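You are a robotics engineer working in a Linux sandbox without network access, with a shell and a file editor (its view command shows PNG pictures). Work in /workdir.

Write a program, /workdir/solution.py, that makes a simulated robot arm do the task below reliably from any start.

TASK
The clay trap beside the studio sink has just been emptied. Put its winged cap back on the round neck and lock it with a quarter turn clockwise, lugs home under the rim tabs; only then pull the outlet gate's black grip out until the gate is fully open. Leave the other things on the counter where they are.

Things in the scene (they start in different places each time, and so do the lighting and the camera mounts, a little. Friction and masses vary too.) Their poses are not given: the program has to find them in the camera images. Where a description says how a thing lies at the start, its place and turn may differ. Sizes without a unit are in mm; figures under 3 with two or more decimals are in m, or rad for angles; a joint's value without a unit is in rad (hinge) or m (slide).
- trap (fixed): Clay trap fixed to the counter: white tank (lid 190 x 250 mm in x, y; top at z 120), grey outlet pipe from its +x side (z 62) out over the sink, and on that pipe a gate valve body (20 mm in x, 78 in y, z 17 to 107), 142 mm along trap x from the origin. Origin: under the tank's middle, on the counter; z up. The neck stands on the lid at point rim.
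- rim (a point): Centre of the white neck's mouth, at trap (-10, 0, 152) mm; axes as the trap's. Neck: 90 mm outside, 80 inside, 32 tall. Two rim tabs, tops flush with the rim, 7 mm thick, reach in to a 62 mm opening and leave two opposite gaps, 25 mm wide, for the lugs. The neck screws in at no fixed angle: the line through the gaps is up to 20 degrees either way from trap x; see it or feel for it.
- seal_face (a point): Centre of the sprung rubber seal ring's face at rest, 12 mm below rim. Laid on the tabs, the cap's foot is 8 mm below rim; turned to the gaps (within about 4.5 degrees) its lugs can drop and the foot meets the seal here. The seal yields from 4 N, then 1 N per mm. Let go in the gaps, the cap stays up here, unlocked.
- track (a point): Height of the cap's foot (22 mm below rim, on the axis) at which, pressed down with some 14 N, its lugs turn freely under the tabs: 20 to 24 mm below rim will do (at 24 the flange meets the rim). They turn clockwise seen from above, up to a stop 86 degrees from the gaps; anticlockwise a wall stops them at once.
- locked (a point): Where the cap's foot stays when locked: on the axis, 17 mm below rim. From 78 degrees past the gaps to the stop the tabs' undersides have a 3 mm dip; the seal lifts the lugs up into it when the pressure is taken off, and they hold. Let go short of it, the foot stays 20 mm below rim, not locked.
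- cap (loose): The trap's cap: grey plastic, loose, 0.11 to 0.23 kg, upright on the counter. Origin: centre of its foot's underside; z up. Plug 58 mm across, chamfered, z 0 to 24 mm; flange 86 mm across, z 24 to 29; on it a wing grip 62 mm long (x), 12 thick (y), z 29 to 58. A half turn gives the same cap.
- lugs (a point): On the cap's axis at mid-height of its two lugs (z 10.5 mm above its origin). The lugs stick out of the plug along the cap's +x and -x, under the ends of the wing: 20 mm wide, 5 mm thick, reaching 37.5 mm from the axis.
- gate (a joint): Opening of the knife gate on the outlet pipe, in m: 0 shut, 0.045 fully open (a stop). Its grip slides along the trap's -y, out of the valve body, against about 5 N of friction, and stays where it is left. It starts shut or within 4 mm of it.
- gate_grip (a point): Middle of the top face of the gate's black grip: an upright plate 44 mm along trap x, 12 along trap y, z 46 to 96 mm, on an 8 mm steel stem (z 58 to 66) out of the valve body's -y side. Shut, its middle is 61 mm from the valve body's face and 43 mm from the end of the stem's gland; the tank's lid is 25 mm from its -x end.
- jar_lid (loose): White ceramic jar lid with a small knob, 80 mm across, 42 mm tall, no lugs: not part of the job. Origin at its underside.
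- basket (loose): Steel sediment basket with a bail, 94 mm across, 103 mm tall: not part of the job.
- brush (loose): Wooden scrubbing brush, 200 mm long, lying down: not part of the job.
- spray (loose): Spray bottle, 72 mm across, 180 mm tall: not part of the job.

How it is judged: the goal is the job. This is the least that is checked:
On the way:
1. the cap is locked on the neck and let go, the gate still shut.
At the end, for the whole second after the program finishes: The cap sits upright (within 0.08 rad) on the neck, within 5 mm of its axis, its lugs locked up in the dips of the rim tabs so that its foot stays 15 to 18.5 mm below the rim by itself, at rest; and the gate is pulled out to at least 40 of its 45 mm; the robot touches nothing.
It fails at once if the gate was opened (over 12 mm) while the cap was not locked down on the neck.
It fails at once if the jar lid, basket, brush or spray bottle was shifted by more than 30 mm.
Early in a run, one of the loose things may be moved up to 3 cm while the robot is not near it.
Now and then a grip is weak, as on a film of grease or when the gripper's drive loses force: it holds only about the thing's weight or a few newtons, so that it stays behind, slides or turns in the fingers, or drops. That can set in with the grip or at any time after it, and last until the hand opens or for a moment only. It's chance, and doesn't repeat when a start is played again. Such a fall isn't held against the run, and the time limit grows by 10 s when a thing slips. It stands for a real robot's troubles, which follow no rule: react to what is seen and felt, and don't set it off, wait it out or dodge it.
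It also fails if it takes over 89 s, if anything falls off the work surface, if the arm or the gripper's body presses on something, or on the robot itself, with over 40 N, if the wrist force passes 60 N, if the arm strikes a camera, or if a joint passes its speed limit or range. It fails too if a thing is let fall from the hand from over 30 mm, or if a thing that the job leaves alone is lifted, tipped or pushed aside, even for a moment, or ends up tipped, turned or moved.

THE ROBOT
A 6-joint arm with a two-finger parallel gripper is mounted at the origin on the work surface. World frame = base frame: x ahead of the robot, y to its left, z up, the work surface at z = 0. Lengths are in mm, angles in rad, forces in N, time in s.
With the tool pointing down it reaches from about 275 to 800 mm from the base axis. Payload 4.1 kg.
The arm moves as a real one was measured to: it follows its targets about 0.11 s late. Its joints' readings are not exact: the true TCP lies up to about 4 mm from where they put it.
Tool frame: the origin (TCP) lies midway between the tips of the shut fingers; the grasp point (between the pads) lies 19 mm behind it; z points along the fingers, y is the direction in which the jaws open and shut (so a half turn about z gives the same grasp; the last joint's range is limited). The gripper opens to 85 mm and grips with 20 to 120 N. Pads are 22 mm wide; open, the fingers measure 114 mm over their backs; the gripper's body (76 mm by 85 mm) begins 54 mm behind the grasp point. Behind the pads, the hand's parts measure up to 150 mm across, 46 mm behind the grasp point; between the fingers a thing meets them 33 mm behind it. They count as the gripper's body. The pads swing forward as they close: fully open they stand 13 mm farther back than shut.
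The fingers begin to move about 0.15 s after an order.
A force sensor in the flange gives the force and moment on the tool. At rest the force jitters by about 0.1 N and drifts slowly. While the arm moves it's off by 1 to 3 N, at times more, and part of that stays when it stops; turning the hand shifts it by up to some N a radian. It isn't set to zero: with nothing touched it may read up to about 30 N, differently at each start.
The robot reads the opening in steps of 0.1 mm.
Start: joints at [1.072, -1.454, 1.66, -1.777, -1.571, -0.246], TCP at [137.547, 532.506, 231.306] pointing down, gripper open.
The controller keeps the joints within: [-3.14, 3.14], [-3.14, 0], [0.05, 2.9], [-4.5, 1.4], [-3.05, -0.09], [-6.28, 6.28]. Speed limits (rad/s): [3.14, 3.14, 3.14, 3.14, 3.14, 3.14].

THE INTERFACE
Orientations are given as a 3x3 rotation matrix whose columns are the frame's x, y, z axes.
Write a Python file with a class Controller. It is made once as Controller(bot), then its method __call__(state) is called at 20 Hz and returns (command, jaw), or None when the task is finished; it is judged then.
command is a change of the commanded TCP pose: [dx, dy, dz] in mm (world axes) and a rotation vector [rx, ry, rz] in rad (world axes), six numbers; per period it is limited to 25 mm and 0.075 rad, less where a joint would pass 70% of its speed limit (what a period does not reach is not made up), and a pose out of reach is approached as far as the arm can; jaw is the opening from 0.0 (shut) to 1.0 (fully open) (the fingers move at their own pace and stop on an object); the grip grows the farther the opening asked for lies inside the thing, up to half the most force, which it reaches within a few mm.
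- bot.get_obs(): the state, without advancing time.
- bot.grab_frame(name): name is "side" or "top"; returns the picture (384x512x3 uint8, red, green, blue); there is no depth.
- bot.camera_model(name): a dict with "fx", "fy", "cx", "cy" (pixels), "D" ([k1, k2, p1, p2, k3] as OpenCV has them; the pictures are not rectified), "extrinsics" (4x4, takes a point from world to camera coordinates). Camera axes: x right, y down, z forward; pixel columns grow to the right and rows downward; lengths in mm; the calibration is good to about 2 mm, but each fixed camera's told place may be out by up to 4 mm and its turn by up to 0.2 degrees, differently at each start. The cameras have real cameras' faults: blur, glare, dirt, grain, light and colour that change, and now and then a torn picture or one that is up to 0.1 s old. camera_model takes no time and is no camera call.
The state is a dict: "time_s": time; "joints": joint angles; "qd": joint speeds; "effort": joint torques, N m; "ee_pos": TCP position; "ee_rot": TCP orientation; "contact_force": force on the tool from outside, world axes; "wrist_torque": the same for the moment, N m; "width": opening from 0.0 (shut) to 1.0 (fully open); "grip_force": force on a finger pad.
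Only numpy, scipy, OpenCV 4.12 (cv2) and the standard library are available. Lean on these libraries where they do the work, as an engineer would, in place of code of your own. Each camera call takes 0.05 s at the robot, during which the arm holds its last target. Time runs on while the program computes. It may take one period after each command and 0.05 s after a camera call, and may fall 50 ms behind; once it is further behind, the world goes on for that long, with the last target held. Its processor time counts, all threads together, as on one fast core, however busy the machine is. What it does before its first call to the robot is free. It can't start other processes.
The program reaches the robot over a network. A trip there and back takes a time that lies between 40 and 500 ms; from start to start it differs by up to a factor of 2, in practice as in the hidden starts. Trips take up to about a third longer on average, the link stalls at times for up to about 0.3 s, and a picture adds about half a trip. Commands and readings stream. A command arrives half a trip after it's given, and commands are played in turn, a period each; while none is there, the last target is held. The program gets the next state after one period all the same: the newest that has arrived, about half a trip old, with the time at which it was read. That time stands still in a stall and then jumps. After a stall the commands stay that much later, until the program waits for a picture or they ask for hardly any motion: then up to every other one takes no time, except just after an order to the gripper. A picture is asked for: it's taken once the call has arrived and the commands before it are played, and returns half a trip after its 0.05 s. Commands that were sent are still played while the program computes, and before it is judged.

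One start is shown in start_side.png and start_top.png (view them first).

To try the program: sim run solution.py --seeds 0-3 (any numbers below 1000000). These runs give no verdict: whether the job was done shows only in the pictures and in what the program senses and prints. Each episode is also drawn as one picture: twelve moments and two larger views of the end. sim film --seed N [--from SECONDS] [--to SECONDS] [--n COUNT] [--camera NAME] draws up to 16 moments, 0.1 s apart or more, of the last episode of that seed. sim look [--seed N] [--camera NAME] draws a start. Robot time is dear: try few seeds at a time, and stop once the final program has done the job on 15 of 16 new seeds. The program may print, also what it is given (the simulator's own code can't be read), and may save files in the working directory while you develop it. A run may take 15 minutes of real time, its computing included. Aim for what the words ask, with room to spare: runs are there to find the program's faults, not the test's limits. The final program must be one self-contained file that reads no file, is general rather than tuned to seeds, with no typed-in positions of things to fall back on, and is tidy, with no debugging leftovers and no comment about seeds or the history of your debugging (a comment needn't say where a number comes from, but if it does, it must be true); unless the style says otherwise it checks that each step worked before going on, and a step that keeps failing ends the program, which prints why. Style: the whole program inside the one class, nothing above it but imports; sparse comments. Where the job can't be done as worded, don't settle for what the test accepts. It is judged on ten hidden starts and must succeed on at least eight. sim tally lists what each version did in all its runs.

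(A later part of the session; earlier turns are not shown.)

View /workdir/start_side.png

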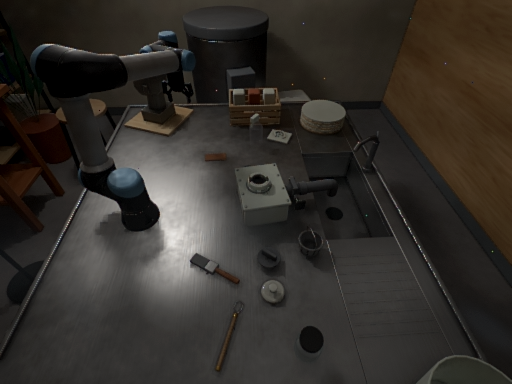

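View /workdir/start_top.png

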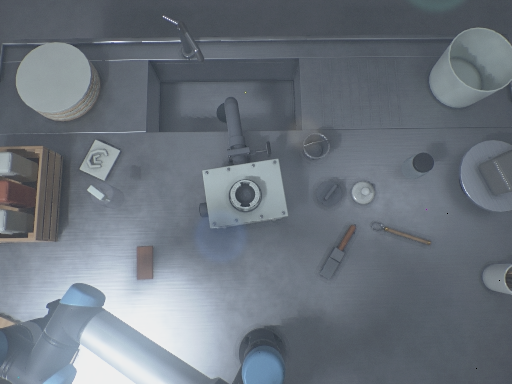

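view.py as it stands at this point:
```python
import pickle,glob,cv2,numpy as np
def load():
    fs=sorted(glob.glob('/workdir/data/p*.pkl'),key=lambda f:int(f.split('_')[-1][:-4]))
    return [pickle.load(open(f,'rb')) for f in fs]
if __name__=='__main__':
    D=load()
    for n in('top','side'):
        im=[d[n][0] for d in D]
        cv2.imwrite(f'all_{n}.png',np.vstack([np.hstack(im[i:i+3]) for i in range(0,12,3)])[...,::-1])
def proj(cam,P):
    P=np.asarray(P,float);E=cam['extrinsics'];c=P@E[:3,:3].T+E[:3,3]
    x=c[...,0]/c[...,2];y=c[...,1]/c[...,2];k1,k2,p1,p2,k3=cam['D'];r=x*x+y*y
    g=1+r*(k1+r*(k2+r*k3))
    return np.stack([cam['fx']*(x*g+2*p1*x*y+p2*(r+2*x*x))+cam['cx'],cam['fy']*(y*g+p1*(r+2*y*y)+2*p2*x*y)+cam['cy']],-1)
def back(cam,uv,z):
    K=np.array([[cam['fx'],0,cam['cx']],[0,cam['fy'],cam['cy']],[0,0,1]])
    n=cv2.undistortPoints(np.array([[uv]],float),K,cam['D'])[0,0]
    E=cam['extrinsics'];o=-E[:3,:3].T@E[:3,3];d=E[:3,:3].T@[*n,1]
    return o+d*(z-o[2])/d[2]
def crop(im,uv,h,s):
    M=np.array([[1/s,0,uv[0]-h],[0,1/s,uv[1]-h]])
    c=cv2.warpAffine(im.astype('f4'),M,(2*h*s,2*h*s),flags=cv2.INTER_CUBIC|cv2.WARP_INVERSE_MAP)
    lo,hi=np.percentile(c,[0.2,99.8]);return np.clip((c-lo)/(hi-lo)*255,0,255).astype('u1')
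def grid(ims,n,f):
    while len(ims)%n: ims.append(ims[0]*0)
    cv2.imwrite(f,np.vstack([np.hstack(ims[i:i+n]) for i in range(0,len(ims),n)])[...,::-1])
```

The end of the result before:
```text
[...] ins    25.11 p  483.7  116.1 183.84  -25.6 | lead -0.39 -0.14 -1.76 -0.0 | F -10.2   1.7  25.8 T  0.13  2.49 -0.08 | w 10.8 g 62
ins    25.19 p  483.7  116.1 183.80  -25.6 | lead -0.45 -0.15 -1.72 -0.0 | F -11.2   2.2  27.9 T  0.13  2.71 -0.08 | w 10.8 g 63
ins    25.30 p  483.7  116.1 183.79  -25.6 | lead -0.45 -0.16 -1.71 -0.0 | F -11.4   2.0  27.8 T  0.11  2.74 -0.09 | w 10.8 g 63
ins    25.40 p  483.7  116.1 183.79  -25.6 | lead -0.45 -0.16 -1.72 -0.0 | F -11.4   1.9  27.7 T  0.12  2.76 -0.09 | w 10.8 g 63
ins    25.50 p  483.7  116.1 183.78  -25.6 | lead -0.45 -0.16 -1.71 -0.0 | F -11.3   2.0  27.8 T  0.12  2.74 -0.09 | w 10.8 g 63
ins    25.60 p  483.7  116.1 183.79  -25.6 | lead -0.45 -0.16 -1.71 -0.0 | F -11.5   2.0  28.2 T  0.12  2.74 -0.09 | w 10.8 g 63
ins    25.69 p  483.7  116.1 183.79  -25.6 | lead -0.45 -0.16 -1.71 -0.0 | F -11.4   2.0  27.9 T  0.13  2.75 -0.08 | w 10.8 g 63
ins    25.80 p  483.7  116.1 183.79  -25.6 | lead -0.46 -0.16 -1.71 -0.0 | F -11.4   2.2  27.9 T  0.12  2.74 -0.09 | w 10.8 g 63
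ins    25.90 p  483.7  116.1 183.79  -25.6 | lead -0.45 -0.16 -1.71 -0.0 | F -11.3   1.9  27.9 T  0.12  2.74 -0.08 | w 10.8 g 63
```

View /workdir/pics/film_37_4.png

```bash
cd /workdir; python3 - <<'E'
from view import *
L,fr,cams=pickle.load(open('exp1.pkl','rb'))
A=[]
for f,P in zip(fr,[(480,-90,29),(480,-90,60),(483,116,170)]):
    for n in('top','side'): A.append(crop(np.dstack([f[n]]*3),proj(cams[n],P),80,3))
grid(A[0::2]+A[1::2],3,'x.png')
E
```

View /workdir/x.png

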